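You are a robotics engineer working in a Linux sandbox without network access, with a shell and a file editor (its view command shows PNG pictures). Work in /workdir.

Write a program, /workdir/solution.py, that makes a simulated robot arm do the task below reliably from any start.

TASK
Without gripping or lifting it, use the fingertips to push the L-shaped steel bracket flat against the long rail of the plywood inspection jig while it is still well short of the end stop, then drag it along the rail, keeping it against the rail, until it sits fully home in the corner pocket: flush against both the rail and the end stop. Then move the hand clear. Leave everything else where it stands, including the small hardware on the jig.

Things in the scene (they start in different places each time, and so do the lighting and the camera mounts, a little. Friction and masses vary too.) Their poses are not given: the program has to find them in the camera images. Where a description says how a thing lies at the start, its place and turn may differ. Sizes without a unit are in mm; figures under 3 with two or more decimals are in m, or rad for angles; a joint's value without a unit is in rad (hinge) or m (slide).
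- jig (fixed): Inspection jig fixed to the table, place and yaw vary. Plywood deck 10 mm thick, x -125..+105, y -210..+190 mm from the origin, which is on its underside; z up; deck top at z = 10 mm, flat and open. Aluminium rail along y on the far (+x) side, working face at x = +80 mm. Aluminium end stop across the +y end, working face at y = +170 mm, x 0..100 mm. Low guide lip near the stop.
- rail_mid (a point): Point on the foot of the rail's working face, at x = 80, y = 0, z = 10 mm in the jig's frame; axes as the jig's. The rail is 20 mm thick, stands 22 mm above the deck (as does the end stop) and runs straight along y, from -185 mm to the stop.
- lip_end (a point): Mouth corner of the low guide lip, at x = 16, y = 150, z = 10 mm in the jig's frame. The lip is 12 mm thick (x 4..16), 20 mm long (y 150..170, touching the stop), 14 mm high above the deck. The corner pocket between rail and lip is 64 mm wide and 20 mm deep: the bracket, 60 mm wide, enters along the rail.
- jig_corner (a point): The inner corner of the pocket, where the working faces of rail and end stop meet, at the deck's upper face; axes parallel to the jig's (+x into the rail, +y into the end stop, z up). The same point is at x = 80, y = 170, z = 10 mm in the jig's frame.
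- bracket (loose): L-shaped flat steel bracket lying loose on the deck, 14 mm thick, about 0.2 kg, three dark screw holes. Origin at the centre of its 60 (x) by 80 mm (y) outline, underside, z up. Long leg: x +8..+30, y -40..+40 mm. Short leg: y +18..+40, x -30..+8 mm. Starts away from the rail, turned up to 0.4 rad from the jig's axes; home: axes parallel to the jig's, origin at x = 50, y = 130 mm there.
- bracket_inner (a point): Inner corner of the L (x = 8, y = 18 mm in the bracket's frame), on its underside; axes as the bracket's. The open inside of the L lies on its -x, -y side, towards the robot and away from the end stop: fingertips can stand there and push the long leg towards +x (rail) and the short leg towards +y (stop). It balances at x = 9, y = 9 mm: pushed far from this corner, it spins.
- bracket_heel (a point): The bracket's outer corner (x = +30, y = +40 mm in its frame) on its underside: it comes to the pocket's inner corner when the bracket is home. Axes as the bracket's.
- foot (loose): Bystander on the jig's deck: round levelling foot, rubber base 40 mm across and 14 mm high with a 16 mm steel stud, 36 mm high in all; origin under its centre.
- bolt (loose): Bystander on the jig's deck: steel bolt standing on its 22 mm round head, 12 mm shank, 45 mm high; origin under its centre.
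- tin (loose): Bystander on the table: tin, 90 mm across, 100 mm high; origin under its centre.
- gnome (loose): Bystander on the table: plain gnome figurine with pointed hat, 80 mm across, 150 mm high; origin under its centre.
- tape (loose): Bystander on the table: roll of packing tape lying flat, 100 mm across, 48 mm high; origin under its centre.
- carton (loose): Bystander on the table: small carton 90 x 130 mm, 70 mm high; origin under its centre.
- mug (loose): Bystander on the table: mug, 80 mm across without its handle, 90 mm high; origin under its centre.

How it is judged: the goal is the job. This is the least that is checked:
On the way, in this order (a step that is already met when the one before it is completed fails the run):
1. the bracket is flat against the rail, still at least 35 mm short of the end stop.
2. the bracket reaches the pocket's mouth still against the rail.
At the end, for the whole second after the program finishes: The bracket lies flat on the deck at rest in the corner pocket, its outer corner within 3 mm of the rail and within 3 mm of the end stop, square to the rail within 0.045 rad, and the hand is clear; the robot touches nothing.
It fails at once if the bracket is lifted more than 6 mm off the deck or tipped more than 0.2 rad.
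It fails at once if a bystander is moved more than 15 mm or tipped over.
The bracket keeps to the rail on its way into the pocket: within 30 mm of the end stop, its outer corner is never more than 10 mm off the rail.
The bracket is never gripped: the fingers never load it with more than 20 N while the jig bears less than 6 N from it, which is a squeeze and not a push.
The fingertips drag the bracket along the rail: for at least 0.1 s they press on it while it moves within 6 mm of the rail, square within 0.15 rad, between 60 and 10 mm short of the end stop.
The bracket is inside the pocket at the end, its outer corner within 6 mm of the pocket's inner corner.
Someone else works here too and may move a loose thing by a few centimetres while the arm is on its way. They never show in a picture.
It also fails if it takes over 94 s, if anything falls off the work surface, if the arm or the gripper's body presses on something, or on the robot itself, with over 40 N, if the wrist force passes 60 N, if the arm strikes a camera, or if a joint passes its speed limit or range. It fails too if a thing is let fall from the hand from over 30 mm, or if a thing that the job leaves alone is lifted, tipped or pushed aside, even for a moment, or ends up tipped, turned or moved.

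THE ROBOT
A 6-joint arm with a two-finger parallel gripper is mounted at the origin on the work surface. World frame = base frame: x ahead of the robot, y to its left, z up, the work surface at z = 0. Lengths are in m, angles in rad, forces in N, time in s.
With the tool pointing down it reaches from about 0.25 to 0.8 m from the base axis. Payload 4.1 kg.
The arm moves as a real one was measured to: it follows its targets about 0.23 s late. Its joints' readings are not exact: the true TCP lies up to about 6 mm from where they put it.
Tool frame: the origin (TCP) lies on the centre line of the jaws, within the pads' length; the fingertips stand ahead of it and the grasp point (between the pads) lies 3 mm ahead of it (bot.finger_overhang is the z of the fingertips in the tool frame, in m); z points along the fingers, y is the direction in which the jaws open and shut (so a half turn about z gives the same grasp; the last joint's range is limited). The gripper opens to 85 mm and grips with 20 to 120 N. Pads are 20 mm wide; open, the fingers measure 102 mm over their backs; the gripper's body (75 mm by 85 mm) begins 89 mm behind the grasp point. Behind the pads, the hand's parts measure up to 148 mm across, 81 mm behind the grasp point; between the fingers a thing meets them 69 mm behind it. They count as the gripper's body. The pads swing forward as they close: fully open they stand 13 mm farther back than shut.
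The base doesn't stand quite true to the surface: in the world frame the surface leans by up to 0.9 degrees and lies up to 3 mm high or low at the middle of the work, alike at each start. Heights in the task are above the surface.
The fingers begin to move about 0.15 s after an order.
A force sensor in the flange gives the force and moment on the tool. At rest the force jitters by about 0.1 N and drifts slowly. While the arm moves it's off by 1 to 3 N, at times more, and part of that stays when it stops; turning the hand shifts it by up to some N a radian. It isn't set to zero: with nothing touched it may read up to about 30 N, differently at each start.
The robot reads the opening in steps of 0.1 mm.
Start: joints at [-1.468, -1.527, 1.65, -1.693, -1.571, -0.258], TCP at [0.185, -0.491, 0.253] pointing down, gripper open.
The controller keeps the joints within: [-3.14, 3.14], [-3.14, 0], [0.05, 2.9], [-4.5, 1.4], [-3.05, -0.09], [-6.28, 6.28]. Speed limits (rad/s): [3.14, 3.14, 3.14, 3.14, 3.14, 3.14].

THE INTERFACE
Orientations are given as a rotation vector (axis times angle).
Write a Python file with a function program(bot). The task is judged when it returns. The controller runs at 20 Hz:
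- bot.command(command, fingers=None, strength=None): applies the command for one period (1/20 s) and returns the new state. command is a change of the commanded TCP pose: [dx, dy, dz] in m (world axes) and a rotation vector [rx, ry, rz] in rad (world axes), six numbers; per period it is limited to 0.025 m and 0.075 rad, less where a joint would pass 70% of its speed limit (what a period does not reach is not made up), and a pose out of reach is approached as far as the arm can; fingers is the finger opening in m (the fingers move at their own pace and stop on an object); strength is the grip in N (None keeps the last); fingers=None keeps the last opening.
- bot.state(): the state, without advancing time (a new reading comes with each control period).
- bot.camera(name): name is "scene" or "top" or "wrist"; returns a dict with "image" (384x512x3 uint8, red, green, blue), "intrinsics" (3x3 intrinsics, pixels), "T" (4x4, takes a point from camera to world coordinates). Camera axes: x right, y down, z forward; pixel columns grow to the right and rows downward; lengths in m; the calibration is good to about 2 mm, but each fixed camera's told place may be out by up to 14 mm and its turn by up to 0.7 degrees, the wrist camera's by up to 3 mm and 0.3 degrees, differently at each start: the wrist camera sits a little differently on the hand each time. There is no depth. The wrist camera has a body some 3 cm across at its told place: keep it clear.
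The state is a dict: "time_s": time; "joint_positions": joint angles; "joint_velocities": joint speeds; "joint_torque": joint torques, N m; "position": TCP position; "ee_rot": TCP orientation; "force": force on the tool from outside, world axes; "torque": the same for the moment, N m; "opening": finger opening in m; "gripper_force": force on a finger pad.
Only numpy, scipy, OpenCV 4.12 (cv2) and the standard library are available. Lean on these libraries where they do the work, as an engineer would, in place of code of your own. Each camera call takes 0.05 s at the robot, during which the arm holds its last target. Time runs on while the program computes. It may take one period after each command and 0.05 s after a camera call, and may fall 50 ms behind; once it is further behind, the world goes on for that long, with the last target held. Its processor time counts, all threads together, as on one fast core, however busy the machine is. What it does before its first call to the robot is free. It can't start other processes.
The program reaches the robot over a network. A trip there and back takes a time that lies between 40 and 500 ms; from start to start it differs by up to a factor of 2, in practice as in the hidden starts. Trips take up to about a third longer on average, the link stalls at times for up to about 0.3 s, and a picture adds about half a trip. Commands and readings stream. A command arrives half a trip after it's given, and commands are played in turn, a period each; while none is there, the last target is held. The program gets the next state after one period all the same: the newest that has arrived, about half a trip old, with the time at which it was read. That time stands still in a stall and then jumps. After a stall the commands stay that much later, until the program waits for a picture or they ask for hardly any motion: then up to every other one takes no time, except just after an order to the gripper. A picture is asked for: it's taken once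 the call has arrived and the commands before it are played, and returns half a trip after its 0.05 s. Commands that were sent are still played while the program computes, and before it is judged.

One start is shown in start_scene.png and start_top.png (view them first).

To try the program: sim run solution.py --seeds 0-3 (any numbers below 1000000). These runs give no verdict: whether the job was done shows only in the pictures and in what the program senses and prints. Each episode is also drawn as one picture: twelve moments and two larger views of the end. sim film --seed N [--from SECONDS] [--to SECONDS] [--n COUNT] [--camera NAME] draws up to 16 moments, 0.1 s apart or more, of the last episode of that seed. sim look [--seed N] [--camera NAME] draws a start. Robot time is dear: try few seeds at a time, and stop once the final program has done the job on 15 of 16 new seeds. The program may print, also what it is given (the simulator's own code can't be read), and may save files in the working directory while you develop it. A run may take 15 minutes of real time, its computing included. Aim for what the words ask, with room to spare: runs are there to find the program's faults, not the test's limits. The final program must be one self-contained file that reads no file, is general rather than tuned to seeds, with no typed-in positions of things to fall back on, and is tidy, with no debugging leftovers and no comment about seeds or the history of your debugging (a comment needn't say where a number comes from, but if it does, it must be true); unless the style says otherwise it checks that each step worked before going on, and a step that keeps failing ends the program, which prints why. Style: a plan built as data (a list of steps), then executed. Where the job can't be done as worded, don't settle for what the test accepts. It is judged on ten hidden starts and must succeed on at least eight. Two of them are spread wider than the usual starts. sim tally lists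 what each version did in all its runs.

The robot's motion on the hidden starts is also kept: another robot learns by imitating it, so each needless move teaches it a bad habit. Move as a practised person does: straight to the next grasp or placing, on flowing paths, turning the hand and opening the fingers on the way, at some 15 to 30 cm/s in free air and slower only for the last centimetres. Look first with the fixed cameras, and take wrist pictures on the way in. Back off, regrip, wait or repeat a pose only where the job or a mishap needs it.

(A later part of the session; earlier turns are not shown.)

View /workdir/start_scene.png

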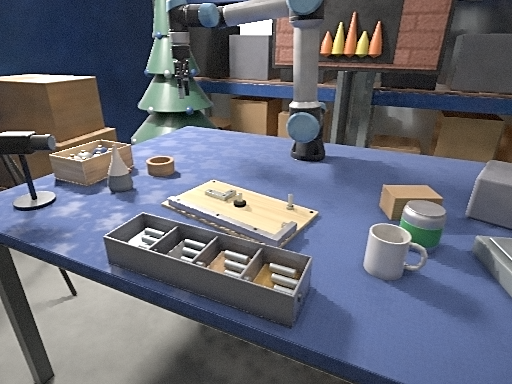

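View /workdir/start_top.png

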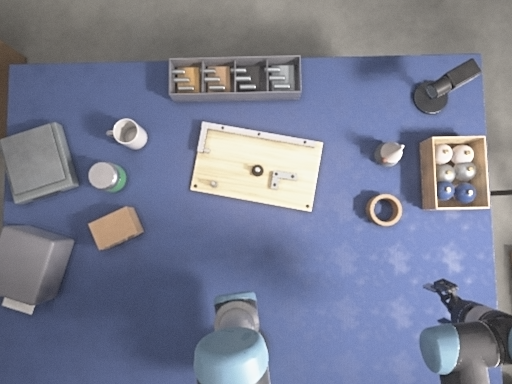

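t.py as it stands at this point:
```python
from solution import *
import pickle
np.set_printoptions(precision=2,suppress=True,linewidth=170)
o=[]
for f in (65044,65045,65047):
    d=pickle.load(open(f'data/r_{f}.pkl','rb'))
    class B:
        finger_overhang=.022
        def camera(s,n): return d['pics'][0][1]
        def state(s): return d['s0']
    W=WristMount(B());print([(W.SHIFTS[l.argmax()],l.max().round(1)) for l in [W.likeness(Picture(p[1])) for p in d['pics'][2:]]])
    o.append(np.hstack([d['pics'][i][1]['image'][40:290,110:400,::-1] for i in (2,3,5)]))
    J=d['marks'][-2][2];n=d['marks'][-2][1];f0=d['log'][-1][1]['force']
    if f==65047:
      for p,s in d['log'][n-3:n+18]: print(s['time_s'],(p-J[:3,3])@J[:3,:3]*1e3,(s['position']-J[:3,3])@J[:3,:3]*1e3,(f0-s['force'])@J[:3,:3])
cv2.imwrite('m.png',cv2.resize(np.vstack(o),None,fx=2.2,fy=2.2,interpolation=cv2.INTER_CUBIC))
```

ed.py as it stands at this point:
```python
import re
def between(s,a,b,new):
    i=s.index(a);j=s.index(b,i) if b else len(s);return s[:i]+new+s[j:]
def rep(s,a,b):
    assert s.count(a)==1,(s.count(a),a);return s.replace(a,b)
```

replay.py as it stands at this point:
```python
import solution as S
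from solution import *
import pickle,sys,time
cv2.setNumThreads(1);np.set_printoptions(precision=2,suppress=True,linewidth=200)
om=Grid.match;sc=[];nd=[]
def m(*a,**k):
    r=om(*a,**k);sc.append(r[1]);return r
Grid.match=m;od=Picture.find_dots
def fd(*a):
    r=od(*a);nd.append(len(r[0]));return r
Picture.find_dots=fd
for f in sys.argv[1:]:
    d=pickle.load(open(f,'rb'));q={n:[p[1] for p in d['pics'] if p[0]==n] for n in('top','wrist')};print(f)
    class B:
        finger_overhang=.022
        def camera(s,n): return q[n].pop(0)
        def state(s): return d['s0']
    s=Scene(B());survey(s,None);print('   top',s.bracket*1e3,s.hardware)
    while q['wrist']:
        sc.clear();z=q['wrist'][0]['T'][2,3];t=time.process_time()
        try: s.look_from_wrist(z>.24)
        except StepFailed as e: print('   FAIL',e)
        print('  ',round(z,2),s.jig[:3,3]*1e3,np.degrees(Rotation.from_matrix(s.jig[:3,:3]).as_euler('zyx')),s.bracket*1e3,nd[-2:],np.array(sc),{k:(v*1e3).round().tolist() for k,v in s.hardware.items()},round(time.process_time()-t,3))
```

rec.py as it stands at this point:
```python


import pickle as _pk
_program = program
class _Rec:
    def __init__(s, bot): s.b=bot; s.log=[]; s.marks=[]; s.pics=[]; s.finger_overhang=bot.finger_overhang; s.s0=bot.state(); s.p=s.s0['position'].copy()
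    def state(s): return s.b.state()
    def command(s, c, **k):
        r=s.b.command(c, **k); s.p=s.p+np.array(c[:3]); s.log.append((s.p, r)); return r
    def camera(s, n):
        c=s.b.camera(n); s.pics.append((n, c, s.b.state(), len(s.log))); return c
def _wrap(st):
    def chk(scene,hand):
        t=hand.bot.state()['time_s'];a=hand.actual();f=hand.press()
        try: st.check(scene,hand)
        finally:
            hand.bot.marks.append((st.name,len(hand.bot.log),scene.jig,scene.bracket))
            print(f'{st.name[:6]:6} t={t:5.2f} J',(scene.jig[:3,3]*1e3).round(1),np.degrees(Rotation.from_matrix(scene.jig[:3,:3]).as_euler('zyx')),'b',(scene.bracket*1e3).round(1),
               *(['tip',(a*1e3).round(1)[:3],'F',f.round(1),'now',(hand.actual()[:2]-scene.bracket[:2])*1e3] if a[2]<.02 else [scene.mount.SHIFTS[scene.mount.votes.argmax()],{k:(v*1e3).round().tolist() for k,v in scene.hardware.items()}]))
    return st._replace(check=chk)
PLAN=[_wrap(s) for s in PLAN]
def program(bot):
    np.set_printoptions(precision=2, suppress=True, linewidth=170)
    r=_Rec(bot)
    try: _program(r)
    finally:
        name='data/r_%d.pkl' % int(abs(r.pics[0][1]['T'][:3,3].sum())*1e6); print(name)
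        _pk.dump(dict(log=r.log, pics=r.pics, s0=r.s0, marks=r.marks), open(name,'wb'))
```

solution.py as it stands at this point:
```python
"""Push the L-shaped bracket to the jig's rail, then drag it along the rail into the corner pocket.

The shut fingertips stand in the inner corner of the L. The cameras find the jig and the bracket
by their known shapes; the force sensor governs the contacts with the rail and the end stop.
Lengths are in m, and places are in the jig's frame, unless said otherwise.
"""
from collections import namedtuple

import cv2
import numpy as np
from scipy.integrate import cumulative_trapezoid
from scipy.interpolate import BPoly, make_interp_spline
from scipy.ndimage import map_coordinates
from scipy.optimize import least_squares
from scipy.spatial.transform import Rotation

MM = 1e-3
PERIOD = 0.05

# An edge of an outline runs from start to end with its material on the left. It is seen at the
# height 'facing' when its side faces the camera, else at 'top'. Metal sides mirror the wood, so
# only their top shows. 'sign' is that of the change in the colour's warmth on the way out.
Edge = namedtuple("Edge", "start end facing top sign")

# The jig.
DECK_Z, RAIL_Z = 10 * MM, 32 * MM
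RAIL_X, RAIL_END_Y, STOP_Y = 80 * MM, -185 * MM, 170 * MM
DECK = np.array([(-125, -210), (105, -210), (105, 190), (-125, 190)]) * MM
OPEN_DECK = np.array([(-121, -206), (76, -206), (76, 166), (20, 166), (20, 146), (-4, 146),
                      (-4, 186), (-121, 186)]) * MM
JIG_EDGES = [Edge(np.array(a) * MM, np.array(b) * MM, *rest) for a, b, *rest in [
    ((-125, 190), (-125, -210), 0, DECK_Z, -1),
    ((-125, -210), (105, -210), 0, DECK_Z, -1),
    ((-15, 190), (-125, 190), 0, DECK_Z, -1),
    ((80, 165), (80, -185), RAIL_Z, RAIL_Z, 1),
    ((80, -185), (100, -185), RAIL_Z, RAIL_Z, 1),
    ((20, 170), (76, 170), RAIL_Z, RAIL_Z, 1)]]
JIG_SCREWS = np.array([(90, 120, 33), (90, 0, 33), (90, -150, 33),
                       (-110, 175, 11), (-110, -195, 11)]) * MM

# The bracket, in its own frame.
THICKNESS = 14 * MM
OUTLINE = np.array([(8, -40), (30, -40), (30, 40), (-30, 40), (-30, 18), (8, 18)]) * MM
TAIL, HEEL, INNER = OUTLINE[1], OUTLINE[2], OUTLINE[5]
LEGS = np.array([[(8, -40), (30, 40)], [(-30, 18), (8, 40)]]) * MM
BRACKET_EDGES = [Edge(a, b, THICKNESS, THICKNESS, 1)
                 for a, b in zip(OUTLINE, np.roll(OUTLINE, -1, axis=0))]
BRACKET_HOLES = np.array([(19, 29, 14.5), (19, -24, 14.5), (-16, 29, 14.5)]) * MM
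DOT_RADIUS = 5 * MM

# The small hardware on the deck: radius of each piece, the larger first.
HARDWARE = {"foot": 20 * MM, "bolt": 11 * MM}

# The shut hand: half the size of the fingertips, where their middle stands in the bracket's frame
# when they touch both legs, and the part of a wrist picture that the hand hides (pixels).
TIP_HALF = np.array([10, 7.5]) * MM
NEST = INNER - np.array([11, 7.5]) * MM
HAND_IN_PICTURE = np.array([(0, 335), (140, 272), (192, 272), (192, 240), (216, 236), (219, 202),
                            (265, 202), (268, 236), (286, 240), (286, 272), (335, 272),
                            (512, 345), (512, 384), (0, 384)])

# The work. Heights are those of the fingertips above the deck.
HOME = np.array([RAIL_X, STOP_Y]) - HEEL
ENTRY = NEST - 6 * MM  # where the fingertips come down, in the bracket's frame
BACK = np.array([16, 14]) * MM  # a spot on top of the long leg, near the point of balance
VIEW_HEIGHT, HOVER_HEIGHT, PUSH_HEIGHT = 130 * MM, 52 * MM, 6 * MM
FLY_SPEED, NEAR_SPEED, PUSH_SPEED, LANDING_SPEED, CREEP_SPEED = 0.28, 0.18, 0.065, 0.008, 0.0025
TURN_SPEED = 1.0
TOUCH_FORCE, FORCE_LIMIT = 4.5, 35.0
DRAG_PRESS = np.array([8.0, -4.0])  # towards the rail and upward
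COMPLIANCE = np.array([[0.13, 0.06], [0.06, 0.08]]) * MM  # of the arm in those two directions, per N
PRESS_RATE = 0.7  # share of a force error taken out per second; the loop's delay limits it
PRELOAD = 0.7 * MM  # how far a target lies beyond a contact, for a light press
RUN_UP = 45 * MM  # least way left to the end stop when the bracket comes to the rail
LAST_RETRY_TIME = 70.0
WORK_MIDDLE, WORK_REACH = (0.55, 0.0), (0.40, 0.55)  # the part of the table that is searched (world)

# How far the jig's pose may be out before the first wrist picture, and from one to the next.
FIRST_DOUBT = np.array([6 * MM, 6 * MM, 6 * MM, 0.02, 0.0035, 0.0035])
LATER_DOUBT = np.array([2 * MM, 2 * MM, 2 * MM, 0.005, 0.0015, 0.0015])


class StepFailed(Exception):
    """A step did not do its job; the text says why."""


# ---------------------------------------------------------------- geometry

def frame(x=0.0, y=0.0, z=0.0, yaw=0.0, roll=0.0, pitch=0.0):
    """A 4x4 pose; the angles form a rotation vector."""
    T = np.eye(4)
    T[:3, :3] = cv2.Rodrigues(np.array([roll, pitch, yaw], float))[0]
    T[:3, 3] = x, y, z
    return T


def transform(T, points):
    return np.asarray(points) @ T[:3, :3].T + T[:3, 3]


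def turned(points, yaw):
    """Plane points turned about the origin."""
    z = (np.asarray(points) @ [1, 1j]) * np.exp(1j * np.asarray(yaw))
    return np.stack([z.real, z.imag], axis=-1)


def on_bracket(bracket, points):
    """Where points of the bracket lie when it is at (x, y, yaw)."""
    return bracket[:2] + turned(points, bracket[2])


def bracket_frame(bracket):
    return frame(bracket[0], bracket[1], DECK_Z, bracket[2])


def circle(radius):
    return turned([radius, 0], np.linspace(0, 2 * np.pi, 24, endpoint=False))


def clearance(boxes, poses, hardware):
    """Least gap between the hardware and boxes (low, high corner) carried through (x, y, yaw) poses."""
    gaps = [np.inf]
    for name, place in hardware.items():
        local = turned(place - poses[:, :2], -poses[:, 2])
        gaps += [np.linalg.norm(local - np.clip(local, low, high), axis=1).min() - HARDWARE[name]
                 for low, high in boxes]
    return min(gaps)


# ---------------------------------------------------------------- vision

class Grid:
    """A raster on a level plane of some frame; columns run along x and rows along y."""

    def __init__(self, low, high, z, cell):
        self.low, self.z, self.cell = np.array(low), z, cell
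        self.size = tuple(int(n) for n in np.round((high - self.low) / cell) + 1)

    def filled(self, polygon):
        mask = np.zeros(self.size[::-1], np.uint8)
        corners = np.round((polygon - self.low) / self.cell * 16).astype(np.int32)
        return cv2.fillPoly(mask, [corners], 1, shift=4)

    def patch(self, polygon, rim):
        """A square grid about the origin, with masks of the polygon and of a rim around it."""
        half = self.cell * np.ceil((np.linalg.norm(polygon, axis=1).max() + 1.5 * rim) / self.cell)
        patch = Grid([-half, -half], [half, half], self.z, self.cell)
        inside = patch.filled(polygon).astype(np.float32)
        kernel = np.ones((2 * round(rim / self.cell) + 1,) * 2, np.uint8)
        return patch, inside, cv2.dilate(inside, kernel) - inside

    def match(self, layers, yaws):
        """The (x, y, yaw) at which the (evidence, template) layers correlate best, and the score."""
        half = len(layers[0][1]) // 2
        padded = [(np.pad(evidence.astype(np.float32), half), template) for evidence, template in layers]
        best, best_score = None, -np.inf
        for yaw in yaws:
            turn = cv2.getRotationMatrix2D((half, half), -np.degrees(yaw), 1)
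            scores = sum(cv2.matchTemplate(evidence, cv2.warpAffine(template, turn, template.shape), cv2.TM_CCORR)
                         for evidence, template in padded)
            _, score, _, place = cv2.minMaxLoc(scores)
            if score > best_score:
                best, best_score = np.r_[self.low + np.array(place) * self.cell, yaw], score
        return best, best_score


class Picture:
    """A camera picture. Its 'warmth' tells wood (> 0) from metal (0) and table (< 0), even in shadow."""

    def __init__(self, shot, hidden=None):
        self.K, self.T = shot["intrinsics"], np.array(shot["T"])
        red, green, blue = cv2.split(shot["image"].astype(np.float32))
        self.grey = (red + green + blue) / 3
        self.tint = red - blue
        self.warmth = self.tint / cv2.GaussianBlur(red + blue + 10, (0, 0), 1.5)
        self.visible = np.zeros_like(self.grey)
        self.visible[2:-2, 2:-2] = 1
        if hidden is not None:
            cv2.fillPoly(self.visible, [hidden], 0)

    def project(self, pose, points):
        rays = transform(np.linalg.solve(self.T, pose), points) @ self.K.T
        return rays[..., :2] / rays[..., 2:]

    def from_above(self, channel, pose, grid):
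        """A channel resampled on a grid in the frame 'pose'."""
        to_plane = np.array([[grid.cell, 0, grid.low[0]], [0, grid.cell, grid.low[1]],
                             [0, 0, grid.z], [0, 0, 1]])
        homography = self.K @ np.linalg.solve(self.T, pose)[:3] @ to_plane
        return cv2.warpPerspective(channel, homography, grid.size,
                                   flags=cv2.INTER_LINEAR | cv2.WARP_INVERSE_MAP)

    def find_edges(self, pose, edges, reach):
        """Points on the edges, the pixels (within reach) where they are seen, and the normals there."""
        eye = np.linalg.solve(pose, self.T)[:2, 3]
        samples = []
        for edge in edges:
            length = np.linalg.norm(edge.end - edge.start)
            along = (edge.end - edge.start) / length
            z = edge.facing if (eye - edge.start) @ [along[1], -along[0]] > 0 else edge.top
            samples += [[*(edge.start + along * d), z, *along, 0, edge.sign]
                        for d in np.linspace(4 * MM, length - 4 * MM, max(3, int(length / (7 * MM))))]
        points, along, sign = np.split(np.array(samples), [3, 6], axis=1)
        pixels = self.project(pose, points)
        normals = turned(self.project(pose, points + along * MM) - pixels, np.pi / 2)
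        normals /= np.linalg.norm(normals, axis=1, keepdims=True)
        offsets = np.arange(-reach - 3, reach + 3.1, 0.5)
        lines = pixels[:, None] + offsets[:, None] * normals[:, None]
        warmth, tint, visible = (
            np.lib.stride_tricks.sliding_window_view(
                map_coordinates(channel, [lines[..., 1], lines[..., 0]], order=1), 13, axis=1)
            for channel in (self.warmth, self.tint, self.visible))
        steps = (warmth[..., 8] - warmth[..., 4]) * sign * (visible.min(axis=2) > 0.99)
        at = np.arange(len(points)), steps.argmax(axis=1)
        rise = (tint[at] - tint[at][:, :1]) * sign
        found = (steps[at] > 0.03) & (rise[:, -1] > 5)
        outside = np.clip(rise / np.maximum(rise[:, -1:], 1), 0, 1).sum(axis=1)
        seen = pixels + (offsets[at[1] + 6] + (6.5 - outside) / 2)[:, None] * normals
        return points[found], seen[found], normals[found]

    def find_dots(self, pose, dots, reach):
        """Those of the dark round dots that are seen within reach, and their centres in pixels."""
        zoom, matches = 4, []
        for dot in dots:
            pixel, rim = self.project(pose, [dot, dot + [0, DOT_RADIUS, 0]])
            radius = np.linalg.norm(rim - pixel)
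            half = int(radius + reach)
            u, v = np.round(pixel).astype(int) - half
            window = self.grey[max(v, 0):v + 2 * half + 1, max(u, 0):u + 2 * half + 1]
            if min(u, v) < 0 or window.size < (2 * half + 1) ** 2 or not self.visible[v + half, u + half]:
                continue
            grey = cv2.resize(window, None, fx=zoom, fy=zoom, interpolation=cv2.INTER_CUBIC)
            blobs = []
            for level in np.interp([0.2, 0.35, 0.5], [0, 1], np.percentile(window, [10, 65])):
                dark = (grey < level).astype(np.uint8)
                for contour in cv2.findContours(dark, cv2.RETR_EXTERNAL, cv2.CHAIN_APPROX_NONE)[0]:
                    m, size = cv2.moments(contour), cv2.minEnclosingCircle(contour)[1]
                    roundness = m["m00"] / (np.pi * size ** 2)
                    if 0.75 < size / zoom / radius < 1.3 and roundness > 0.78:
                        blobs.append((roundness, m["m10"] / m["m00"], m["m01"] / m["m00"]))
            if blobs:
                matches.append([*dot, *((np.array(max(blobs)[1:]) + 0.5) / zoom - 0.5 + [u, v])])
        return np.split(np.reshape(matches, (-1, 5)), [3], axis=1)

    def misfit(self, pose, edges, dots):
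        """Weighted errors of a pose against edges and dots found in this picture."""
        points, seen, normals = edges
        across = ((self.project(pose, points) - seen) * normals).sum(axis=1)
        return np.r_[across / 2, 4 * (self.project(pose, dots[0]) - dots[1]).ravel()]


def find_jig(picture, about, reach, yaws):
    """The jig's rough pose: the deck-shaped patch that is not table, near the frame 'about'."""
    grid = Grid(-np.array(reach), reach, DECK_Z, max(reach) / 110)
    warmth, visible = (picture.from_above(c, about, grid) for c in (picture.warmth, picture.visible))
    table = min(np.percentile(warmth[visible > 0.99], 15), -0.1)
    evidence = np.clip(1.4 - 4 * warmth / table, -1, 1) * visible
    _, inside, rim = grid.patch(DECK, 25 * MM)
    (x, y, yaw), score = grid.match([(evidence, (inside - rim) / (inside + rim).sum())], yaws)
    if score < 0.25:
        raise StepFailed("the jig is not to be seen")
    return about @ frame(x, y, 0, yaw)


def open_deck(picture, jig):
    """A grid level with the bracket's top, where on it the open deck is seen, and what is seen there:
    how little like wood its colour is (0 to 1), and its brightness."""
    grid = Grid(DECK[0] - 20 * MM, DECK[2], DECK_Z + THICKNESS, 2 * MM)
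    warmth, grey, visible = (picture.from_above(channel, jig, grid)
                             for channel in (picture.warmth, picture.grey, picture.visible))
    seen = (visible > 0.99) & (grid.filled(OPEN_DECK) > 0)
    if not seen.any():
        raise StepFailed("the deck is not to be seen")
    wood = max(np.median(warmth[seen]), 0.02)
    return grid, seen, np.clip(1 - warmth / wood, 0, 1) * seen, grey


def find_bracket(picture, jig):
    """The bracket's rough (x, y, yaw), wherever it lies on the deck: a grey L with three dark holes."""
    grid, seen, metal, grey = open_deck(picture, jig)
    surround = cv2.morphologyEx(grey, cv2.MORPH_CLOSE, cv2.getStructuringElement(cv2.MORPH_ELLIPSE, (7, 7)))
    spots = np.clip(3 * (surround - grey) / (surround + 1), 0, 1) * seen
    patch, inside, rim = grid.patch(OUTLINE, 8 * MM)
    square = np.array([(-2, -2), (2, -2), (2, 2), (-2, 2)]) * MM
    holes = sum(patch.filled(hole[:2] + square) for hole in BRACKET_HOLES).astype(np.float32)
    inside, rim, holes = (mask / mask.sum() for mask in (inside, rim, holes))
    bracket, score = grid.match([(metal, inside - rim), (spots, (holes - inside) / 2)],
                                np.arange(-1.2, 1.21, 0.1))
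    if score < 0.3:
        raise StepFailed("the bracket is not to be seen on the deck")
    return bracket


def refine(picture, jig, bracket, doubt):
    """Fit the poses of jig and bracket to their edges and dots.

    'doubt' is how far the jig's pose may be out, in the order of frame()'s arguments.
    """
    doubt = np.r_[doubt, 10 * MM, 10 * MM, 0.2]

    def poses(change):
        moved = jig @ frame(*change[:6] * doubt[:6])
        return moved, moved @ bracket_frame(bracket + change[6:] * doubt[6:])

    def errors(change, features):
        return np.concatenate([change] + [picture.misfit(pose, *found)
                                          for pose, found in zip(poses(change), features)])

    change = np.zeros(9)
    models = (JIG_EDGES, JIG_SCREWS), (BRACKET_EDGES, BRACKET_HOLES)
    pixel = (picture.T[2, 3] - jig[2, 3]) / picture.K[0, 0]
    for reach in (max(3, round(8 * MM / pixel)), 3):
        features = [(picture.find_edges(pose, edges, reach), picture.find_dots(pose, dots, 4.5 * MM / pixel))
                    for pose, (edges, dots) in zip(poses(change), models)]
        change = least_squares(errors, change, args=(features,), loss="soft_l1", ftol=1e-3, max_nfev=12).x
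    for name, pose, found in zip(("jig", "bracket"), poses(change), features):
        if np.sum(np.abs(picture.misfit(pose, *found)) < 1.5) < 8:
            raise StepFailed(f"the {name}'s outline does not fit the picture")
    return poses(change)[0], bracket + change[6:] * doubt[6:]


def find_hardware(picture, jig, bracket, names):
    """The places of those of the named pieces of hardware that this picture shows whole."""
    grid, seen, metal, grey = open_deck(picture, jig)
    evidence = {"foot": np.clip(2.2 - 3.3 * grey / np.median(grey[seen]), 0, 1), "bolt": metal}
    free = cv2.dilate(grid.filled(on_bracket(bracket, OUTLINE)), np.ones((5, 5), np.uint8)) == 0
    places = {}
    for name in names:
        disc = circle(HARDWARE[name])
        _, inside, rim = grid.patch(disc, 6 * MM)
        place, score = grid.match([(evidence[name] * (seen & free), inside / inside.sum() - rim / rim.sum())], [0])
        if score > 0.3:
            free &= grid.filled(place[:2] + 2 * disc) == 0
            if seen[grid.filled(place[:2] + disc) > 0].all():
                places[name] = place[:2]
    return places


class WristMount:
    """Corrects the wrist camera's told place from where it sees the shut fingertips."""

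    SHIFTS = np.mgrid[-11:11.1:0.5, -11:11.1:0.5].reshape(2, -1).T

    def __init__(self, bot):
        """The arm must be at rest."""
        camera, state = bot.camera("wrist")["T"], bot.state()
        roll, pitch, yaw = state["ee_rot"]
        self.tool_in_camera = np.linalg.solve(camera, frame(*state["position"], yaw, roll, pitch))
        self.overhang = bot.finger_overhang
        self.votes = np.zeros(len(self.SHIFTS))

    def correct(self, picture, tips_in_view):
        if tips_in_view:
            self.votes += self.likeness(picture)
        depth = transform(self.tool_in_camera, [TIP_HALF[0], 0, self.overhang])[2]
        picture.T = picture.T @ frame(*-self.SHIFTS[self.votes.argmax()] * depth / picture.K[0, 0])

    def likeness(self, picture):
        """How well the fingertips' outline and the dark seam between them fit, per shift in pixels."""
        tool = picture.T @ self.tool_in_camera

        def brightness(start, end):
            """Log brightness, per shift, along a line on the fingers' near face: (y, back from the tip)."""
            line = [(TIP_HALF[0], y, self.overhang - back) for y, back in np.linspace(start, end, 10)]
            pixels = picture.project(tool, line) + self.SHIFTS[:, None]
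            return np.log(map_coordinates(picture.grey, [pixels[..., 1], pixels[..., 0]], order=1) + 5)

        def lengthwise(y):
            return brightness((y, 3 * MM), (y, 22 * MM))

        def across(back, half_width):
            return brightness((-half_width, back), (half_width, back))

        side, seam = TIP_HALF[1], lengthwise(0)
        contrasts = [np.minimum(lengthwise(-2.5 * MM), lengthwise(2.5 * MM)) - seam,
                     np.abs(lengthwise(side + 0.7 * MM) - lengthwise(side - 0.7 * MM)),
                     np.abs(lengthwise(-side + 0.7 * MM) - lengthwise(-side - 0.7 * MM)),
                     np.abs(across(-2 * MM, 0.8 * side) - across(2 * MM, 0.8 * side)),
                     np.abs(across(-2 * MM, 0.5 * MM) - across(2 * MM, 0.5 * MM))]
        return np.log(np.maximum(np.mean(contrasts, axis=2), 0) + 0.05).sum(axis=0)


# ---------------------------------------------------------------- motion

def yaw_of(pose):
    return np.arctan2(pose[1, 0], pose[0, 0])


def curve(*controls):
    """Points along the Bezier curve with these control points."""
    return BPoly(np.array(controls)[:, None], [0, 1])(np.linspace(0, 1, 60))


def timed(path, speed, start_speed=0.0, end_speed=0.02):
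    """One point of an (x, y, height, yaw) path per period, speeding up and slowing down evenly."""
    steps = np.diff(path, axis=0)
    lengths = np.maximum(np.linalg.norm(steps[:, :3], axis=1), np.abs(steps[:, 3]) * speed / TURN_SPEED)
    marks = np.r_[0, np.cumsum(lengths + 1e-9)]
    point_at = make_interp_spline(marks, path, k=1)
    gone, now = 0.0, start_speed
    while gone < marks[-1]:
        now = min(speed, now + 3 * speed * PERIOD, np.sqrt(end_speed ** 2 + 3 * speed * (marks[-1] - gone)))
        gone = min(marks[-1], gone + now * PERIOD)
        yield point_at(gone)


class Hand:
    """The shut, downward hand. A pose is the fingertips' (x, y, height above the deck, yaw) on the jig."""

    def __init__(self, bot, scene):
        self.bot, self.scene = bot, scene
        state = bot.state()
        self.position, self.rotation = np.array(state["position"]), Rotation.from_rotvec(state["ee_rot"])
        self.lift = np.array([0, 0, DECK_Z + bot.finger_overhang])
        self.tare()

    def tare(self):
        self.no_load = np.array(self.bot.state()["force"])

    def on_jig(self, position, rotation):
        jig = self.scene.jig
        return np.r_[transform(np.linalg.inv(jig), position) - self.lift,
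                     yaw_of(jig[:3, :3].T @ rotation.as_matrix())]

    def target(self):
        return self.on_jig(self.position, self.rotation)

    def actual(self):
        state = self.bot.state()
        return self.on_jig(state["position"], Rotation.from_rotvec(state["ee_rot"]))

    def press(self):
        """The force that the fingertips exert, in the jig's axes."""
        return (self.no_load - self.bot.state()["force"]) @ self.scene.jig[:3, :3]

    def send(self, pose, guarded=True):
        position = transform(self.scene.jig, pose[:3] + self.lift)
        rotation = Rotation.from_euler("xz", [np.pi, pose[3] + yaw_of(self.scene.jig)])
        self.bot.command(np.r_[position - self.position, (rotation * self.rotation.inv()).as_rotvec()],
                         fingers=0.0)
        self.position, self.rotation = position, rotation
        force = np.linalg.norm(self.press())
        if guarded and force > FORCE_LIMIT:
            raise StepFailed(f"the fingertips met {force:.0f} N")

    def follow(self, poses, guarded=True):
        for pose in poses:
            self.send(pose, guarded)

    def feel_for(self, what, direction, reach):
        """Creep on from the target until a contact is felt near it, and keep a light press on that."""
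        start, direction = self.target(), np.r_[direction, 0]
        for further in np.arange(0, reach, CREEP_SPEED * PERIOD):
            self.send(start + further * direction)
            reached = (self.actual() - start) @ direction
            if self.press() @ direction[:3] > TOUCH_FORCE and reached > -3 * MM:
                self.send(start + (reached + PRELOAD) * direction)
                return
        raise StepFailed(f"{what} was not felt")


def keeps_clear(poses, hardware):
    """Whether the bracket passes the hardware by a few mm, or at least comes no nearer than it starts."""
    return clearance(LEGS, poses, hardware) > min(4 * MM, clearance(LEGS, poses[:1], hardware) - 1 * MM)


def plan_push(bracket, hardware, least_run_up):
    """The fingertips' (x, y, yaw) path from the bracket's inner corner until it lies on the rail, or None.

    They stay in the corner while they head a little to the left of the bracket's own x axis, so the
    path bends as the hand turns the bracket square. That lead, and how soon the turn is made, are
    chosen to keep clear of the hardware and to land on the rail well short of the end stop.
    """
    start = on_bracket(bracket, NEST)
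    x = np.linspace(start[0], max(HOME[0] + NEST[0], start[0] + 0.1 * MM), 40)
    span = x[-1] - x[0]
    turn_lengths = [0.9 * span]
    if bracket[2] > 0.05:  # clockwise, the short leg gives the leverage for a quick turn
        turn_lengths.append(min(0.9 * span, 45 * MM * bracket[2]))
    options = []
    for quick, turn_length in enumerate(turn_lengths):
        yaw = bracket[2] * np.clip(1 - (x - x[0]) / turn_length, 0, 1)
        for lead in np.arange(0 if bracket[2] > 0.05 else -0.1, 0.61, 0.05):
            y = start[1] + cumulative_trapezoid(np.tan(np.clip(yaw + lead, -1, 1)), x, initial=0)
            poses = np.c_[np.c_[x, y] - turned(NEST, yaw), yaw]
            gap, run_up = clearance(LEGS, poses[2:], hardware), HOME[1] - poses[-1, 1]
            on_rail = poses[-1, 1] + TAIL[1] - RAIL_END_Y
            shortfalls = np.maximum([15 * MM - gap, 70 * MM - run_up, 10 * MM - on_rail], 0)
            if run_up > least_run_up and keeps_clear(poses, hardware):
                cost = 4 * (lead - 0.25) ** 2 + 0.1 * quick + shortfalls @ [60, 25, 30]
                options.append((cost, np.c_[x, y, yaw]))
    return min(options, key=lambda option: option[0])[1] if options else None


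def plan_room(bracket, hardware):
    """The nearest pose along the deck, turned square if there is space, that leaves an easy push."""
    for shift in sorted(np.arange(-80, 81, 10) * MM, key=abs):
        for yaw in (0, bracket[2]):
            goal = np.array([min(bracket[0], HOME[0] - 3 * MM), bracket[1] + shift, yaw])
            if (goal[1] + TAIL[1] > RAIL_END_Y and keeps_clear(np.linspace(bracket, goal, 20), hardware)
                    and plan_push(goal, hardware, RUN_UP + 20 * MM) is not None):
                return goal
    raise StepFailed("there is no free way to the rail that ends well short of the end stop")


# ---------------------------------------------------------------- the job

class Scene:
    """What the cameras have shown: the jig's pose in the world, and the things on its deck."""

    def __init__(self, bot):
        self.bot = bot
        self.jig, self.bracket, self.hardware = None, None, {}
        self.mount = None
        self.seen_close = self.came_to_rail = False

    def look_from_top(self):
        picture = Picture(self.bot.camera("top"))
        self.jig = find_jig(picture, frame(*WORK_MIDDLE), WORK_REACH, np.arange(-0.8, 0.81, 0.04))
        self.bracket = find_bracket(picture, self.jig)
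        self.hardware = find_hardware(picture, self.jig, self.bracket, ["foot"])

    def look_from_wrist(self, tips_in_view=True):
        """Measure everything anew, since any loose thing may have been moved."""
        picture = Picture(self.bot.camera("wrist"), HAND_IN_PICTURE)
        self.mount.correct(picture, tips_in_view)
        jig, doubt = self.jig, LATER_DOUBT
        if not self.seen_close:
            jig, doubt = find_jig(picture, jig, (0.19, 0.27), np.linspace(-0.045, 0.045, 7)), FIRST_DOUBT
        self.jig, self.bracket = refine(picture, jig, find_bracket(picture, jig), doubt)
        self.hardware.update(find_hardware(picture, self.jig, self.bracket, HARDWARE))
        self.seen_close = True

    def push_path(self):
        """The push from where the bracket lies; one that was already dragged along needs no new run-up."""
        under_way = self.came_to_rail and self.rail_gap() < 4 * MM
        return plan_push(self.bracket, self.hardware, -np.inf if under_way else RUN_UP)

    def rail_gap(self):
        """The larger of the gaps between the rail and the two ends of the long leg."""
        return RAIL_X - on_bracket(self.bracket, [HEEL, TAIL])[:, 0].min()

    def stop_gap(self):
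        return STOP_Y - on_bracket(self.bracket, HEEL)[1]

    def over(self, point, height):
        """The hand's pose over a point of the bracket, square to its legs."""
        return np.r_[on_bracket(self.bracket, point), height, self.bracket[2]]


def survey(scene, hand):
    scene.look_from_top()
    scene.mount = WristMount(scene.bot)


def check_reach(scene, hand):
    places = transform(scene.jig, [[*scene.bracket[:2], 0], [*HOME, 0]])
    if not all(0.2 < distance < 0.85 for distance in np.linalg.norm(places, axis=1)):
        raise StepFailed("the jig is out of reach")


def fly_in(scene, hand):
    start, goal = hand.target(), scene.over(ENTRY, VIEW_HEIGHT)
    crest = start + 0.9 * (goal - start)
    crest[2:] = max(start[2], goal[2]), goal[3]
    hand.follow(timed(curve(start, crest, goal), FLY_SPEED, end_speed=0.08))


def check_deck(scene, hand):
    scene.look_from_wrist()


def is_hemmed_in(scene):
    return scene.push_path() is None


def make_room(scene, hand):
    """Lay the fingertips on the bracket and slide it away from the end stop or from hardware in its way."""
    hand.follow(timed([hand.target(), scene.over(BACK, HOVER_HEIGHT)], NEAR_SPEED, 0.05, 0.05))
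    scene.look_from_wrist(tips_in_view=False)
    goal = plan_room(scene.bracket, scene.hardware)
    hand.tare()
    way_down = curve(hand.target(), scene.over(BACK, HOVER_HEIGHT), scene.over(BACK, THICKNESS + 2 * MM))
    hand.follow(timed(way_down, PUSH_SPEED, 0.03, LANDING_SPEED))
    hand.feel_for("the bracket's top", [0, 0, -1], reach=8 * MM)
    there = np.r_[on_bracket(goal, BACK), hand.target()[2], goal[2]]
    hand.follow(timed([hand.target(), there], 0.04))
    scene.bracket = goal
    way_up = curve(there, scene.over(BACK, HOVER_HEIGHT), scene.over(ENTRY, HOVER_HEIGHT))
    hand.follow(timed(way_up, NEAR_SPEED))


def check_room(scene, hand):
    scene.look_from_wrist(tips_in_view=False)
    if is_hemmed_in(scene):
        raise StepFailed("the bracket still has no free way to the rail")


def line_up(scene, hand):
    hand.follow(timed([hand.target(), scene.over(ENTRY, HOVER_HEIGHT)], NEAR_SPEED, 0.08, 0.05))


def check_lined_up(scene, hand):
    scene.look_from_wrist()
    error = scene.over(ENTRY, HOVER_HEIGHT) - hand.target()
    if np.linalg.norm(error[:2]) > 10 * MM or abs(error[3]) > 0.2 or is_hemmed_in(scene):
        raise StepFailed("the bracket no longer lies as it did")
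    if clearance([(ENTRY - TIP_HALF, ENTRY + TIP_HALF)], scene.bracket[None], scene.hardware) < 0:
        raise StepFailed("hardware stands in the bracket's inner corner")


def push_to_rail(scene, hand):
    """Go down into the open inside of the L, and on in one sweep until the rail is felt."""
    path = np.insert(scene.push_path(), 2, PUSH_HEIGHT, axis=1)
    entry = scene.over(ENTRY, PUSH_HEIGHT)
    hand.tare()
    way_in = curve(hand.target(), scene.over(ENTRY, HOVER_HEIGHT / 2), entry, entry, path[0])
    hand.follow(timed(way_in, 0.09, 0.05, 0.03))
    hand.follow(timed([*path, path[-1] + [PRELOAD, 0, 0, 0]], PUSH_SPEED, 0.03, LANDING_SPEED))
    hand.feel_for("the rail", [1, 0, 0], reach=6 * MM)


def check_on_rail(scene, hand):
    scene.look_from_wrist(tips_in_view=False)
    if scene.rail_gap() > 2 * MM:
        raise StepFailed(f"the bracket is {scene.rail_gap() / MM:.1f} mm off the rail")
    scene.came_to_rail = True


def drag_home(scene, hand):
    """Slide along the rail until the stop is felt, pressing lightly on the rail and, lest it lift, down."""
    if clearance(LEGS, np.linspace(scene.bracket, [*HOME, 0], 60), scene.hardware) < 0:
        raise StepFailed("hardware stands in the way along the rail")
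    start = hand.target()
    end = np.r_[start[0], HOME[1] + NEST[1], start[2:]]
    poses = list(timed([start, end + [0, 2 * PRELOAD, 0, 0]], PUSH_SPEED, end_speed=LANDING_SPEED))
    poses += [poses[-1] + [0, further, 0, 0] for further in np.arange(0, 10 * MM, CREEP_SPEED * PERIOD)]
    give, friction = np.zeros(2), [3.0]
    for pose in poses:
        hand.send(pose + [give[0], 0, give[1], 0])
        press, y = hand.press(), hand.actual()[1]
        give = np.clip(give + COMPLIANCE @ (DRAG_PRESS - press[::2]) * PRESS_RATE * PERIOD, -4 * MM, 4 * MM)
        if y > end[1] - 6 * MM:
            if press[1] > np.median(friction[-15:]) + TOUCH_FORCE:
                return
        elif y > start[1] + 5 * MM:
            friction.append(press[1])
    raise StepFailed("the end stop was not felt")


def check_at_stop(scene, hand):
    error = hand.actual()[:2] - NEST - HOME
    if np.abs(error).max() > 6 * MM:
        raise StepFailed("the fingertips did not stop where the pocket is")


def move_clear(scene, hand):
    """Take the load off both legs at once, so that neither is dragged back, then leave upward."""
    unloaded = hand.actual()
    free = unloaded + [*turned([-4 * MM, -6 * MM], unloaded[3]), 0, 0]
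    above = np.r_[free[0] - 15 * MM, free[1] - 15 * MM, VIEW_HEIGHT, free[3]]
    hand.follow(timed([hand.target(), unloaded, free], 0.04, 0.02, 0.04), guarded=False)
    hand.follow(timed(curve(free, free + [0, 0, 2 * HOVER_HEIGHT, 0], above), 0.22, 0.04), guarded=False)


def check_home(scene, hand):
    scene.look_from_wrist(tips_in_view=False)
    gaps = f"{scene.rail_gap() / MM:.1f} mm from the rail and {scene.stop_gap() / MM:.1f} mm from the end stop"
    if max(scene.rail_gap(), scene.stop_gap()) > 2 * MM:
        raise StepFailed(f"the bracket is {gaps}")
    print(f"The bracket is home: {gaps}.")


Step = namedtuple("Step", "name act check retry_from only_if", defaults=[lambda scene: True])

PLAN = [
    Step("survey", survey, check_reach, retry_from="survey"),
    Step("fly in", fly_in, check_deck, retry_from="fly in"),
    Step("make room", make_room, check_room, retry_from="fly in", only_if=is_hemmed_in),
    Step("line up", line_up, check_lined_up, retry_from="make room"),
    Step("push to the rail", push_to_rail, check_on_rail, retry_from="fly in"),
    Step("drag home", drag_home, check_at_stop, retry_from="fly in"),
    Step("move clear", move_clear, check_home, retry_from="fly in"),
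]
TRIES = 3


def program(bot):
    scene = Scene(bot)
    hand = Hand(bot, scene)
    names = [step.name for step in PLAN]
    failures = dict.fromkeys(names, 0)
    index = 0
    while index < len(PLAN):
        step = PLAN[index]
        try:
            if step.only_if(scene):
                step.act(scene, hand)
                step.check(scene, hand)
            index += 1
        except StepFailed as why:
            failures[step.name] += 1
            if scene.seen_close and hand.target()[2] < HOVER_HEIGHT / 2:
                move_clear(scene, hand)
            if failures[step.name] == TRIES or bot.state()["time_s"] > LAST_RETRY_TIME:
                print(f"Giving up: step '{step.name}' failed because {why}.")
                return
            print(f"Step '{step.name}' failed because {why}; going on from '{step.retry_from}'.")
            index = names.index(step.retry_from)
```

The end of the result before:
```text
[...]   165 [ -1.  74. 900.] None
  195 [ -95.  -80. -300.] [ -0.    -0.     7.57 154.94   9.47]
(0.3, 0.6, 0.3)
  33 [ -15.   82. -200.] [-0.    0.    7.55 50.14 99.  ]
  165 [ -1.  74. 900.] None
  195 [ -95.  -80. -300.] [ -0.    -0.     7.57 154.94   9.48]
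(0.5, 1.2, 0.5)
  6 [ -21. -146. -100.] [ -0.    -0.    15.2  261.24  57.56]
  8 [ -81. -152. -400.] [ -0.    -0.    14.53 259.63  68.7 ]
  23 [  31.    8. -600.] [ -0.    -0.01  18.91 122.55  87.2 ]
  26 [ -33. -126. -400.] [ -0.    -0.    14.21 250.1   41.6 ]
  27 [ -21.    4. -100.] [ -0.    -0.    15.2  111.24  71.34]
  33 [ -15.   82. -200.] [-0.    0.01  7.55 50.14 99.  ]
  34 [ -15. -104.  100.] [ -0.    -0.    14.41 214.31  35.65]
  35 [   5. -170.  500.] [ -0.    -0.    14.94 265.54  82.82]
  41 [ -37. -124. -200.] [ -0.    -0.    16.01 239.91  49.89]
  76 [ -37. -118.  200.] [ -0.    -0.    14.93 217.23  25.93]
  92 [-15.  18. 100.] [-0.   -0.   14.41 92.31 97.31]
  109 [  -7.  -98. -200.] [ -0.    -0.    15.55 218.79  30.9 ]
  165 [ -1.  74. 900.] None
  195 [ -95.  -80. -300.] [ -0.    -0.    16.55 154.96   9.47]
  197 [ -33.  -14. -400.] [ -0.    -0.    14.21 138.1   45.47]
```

```bash
cd /workdir; cat > t.py <<'E'
from solution import *
import pickle
np.set_printoptions(precision=2,suppress=True,linewidth=250)
d=pickle.load(open('data/r_65047.pkl','rb'));p=Picture(d['pics'][4][1]);_,_,J,b=d['marks'][3];o=[]
for dot in BRACKET_HOLES[:2]:
    u,v=np.round(p.project(J@bracket_frame(b),dot)+2.5).astype(int);w=p.grey[v-17:v+18,u-17:u+18];print(np.percentile(w,[2,10,25,40,65,90]))
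    g=cv2.resize(w,None,fx=10,fy=10,interpolation=cv2.INTER_CUBIC);o.append(np.hstack([g*1.5]+[255*(g<l) for l in np.interp([.2,.35,.5],[0,1],np.percentile(w,[10,65]))]))
cv2.imwrite('m.png',np.vstack(o).clip(0,255).astype(np.uint8))
E
python3 t.py
```

View /workdir/m.png

```text
[ 52.67  57.    64.67  75.67 129.   139.67]
[ 49.33  54.33  59.    66.   112.33 124.33]
```

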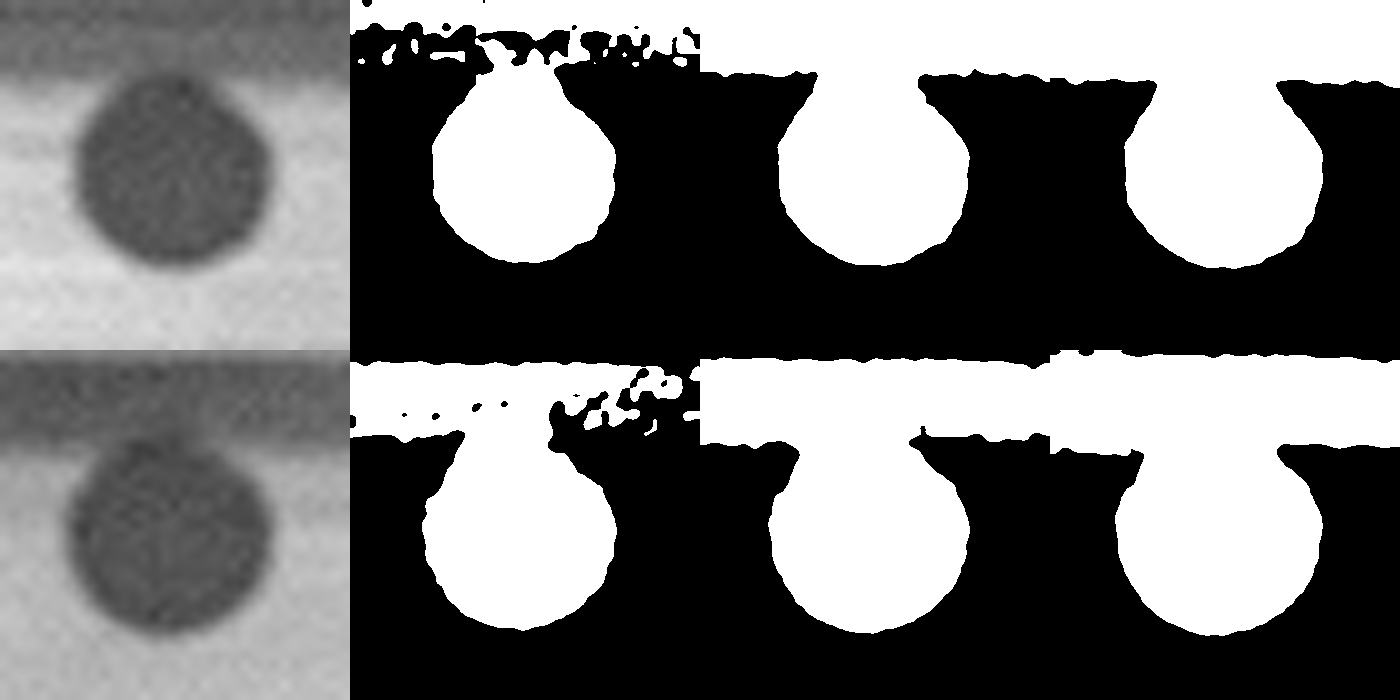

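```bash
cd /workdir; cat > e5.py <<'E'
from ed import *
s=open('solution.py').read()
s=between(s,'    def find_dots','    def misfit','''    def find_dots(self, pose, dots, reach):
        """Those of the round dots whose rims are seen within reach, and their centres in pixels."""
        zoom, matches = 8, []
        for dot in dots:
            pixel, rim = self.project(pose, [dot, dot + [0, DOT_RADIUS, 0]])
            if map_coordinates(self.visible, pixel[::-1, None], order=1)[0] < 0.99:
                continue
            radius, pixel = np.linalg.norm(rim - pixel), np.round(pixel)
            half = int(radius) + 3
            spokes = np.mgrid[-half:half + 1, -half:half + 1][::-1].astype(np.float32)
            distance = np.hypot(*spokes) + 1e-6
            ring = np.exp(-(distance - float(radius)) ** 2)
            window = cv2.getRectSubPix(self.grey, (2 * (half + reach) + 1,) * 2, tuple(pixel))
            slopes = np.array(np.gradient(cv2.GaussianBlur(window, (0, 0), 0.6))[::-1])
            slopes /= np.hypot(*slopes) + 6
            scores = np.abs(sum(cv2.matchTemplate(slope, spoke * ring / distance / ring.sum(), cv2.TM_CCORR)
                                for slope, spoke in zip(slopes, spokes)))
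            fine = cv2.resize(scores, None, fx=zoom, fy=zoom, interpolation=cv2.INTER_LANCZOS4)
            _, score, _, place = cv2.minMaxLoc(fine)
            if score > 0.33:
                matches.append([*dot, *(pixel - reach + (np.array(place) + 0.5) / zoom - 0.5)])
        return np.split(np.reshape(matches, (-1, 5)), [3], axis=1)

''')
s=between(s,'    for reach in (max(3','    return poses(change)[0]','''    for reach in (max(4, round(8 * MM / pixel)), 4):
        features = [(picture.find_edges(pose, edges, reach), picture.find_dots(pose, dots, reach))
                    for pose, (edges, dots) in zip(poses(change), models)]
        fit = least_squares(errors, change, args=(features,), loss="soft_l1", ftol=1e-3, max_nfev=12)
        change = fit.x
    for name, pose, found in zip(("jig", "bracket"), poses(change), features):
        if np.sum(np.abs(picture.misfit(pose, *found)) < 1.5) < 8:
            raise StepFailed(f"the {name}'s outline does not fit the picture")
    doubt_left = np.sqrt(np.diag(np.linalg.pinv(fit.jac.T @ fit.jac))) * doubt
    if doubt_left[:2].max() > 4 * MM:
        raise StepFailed("too little of the jig is in view")
''')
s=rep(s,'''    start, goal = hand.target(), scene.over(ENTRY, VIEW_HEIGHT)
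''','''    """Come in over the bracket, still nearly square to the jig so that the rail and an end are in view."""
    start, goal = hand.target(), scene.over(ENTRY, VIEW_HEIGHT)
    goal[0], goal[3] = max(goal[0], RAIL_X - 120 * MM), np.clip(goal[3], -0.3, 0.3)
''')
open('solution.py','w').write(s)
s=open('rec.py').read()
s=rep(s,"    try: _program(r)\n","    try:\n        _program(r)\n        if TOUCH: _touch()\n")
s=rep(s,"        t=hand.bot","        _G.update(scene=scene,hand=hand)\n        t=hand.bot")
s+='''_G={};TOUCH=False
def _touch():
    scene,hand=_G['scene'],_G['hand'];n=len(hand.bot.log);g=np.array([.035,.045,.006,0])
    hand.follow(timed(curve(hand.target(),g+[0,0,.1,0],g),.12,0,.008));hand.follow([g]*12);hand.tare()
    while hand.press()[2]>-1.5 and g[2]>-.006: g=g-[0,0,.0001,0];hand.send(g)
    print('DECK TOUCH at height',hand.actual()[2]*1e3);hand.follow(timed([g,g+[0,0,.1,0]],.15));del hand.bot.log[n:]
'''
open('rec.py','w').write(s)
E
python3 e5.py; python3 replay.py data/r_*.pkl | cut -c1-125; (cat solution.py rec.py; echo TOUCH=True) > dev.py; for s in 165 23 35; do sim run dev.py --seeds $s; done
```

```text
data/r_65044.pkl
   top [ -81.  -16. -600.] {'foot': array([-0.03, -0.14])}
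   0.35 [554.33 -80.27   4.48] [-11.91   0.04  -0.03] [ -84.83  -18.16 -620.22] [2, 3] [0.63 1.17 0.61 0.49] {'foot': [-29.0,
   0.27 [554.72 -80.73   4.19] [-11.81   0.04  -0.03] [ -84.66  -18.25 -623.13] [1, 3] [1.16 0.5  0.53] {'foot': [-29.0, -142
   0.21 [555.71 -80.94   2.9 ] [-11.89   0.04  -0.03] [ 49.84 -22.11  -0.16] [1, 2] [0.76 0.05 0.12] {'foot': [-29.0, -142.0]
   0.32 [556.65 -81.2    3.03] [-11.94   0.04  -0.03] [ 49.84 129.73   0.49] [2, 3] [1.17 0.01 0.11] {'foot': [-29.0, -142.0]
data/r_65045.pkl
   top [  17. -142. -200.] {'foot': array([-0.04, -0.  ])}
   0.35 [516.67 -72.97   4.22] [-6.35  0.11 -0.5 ] [  13.89 -141.15 -165.03] [3, 3] [0.59 1.17 0.74 0.25] {'foot': [-39.0, -2
   0.27 [516.71 -72.08   3.69] [-6.25  0.13 -0.53] [  13.54 -141.1  -169.44] [2, 3] [1.16 0.62 0.1 ] {'foot': [-39.0, -2.0]} 
   0.21 [517.22 -71.21   3.43] [-6.28  0.14 -0.56] [  49.88 -135.07    2.19] [1, 2] [0.8  0.04 0.14] {'foot': [-39.0, -2.0]} 
   0.32 [518.14 -70.78   5.77] [-6.37  0.14 -0.55] [ 49.66 129.84   2.33] [2, 3] [1.14 0.74 0.25] {'foot': [-39.0, -2.0]} 0.0
data/r_65047.pkl
   top [ -21. -146. -200.] {'foot': array([-0.03, -0.02])}
   0.35 [460.3   58.07   8.19] [-3.54  0.28 -0.06] [ -21.55 -144.59 -125.51] [3, 3] [0.59 1.14 0.62 0.24] {'foot': [-27.0, -2
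   0.28 [460.15  58.82   8.93] [-3.39  0.28 -0.08] [ -21.49 -144.83 -128.69] [1, 3] [1.16 0.63 0.07] {'foot': [-27.0, -26.0]}
   0.21 [461.15  59.38   8.09] [-3.49  0.29 -0.11] [  50.02 -130.41   -2.43] [1, 2] [0.71 0.1  0.15] {'foot': [-27.0, -26.0]}
   0.32 [463.13  60.43   8.72] [-3.55  0.29 -0.11] [ 49.82 129.9    0.16] [2, 3] [1.07 0.69 0.06] {'foot': [-25.0, -16.0]} 0.
data/r_65049.pkl
   top [  -3.   14. -100.] {'foot': array([-0.04, -0.14])}
   0.33 [576.68  -2.51   6.65] [ 2.35  0.45 -0.12] [ -3.25  16.12 -64.8 ] [5, 3] [0.78 1.15 0.73 0.45] {'foot': [-39.0, -138.
   0.27 [576.58  -2.09   6.51] [ 2.29  0.46 -0.11] [ -3.29  15.99 -63.12] [2, 3] [1.13 0.75 0.38] {'foot': [-39.0, -136.0], '
   0.21 [576.98  -1.95   6.61] [ 2.36  0.46 -0.11] [49.93 28.65  0.21] [2, 2] [0.78 0.12 0.06] {'foot': [-39.0, -136.0], 'bol
   0.21 [577.46  -1.26   7.07] [ 2.42  0.46 -0.11] [ 49.95 129.83   0.31] [1, 2] [0.72 0.   0.06] {'foot': [-39.0, -136.0], '
seed 165: ran (27.03 s, 0.47 s of it while the program computed)
  peaks (forces smoothed over 0.04 s; joint_speed as a share of its limit): {'wrist_N': 21.58, 'joint_speed': 0.31}
  printed:
    survey t= 0.91 J [505. -40.   0.] [11.46  0.   -0.  ] b [ -3.  74. 900.] [-11. -11.] {'foot': [-19.0, -150.0]}
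    fly in t= 3.41 J [515.1 -35.1   5.6] [12.6   0.19 -0.33] b [ -5.1  75.7 878.7] [-0.5 -1.5] {'foot': [-21.0, -144.0], 'bolt': [-75.0, 124.0]}
    make r t= 9.49 J [514.8 -34.2   5. ] [12.6   0.24 -0.32] b [  1.2  63.5 466.2] tip [10.  80.3 16.1] F [ 2.7 -1.3  0.9] now [-13.35   7.79]
    line u t=10.79 J [514.9 -34.2   5.4] [12.59  0.27 -0.32] b [  1.2  63.6 465.7] [-0.5 -1.5] {'foot': [-21.0, -144.0], 'bolt': [-71.0, 124.0]}
    push t t=13.99 J [515.  -33.8   5.1] [12.6   0.26 -0.33] b [50.  71.5  1.2] tip [47.5 79.4  6. ] F [ 8.4 -0.8 -5.1] now [-2.63  7.52]
    drag h t=16.57 J [515.  -33.8   5.1] [12.6   0.26 -0.33] b [50.  71.5  1.2] tip [ 47.4 141.    6.2] F [4.  7.7 1.6] now [-2.53 69.51]
    The bracket is home: 0.5 mm from the rail and 0.1 mm from the end stop.
    move c t=17.77 J [515.5 -34.5   5.9] [12.58  0.27 -0.32] b [ 49.6 129.8   2.5] [-0.5 -1.5] {'foot': [-21.0, -144.0], 'bolt': [-71.0, 124.0]}
    DECK TOUCH at height -0.5745119949120969
    data/r_1521880.pkl
seed 165 drawn, picture: /workdir/pics/film_9_165.png
1 run
seed 23: ran (22.65 s, 0.35 s of it while the program computed)
  peaks (forces smoothed over 0.04 s; joint_speed as a share of its limit): {'wrist_N': 21.13, 'joint_speed': 0.29}
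  printed:
    survey t= 0.71 J [480. 125.   0.] [-11.46   0.    -0.  ] b [  33.   12. -600.] [-11. -11.] {'foot': [-27.0, -130.0]}
    fly in t= 3.62 J [486.  131.5   8.5] [-11.18   0.33  -0.23] b [  29.9    9.1 -612.9] [1. 4.] {'foot': [-25.0, -128.0], 'bolt': [-111.0, -196.0]}
    line u t= 4.75 J [485.6 131.9   8.6] [-11.32   0.34  -0.26] b [  30.     8.9 -609.5] [1. 4.] {'foot': [-25.0, -128.0], 'bolt': [-111.0, -196.0]}
    push t t= 7.34 J [486.5 132.7   8.4] [-11.25   0.34  -0.26] b [50.   7.2  3.2] tip [46.5 18.7  5.9] F [ 8.5 -0.  -3.1] now [-3.99 10.59]
    drag h t=10.99 J [486.5 132.7   8.4] [-11.25   0.34  -0.26] b [50.   7.2  3.2] tip [ 46.1 141.5   6.8] F [ 10.6   9.  -11.8] now [ -3.9  134.33]
    The bracket is home: 0.4 mm from the rail and 0.2 mm from the end stop.
    move c t=12.19 J [486.7 133.    9.1] [-11.3    0.34  -0.24] b [ 49.7 129.7   2.7] [1. 4.] {'foot': [-25.0, -128.0], 'bolt': [-111.0, -196.0]}
    DECK TOUCH at height -3.180596306201596
    data/r_1568097.pkl
seed 23 drawn, picture: /workdir/pics/film_10_23.png
1 run
seed 35: ran (23.4 s, 0.36 s of it while the program computed)
  peaks (forces smoothed over 0.04 s; joint_speed as a share of its limit): {'wrist_N': 14.5, 'joint_speed': 0.22}
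  printed:
    survey t= 0.80 J [635. -80.   0.] [13.75  0.   -0.  ] b [   3. -166.  500.] [-11. -11.] {'foot': [-25.0, 2.0]}
    fly in t= 3.16 J [632.6 -83.8   2.9] [13.31 -0.07 -0.16] b [   4.9 -164.7  500.8] [1.5 3. ] {'foot': [-19.0, -4.0]}
    line u t= 4.33 J [632.5 -83.5   2.4] [13.41 -0.08 -0.16] b [   4.6 -164.6  499.8] [1.5 3. ] {'foot': [-19.0, -4.0]}
    push t t= 7.98 J [634.4 -82.6   1.2] [13.1  -0.08 -0.2 ] b [  49.7 -133.3   -1.4] tip [  48.7 -123.3    6. ] F [ 6.1  0.5 -2.7] now [-2.4   9.66]
    drag h t=13.62 J [634.4 -82.6   1.2] [13.1  -0.08 -0.2 ] b [  49.7 -133.3   -1.4] tip [ 49.6 141.1   7.6] F [0.4 7.2 0.4] now [ -0.1  274.38]
    The bracket is home: 0.9 mm from the rail and 0.2 mm from the end stop.
    move c t=14.79 J [636.3 -81.5   2.7] [12.85 -0.07 -0.19] b [ 49.3 129.7   3.3] [1.5 3. ] {'foot': [-19.0, 4.0]}
    DECK TOUCH at height 1.2413884715316432
    data/r_1533929.pkl
seed 35 drawn, picture: /workdir/pics/film_11_35.png
1 run
```

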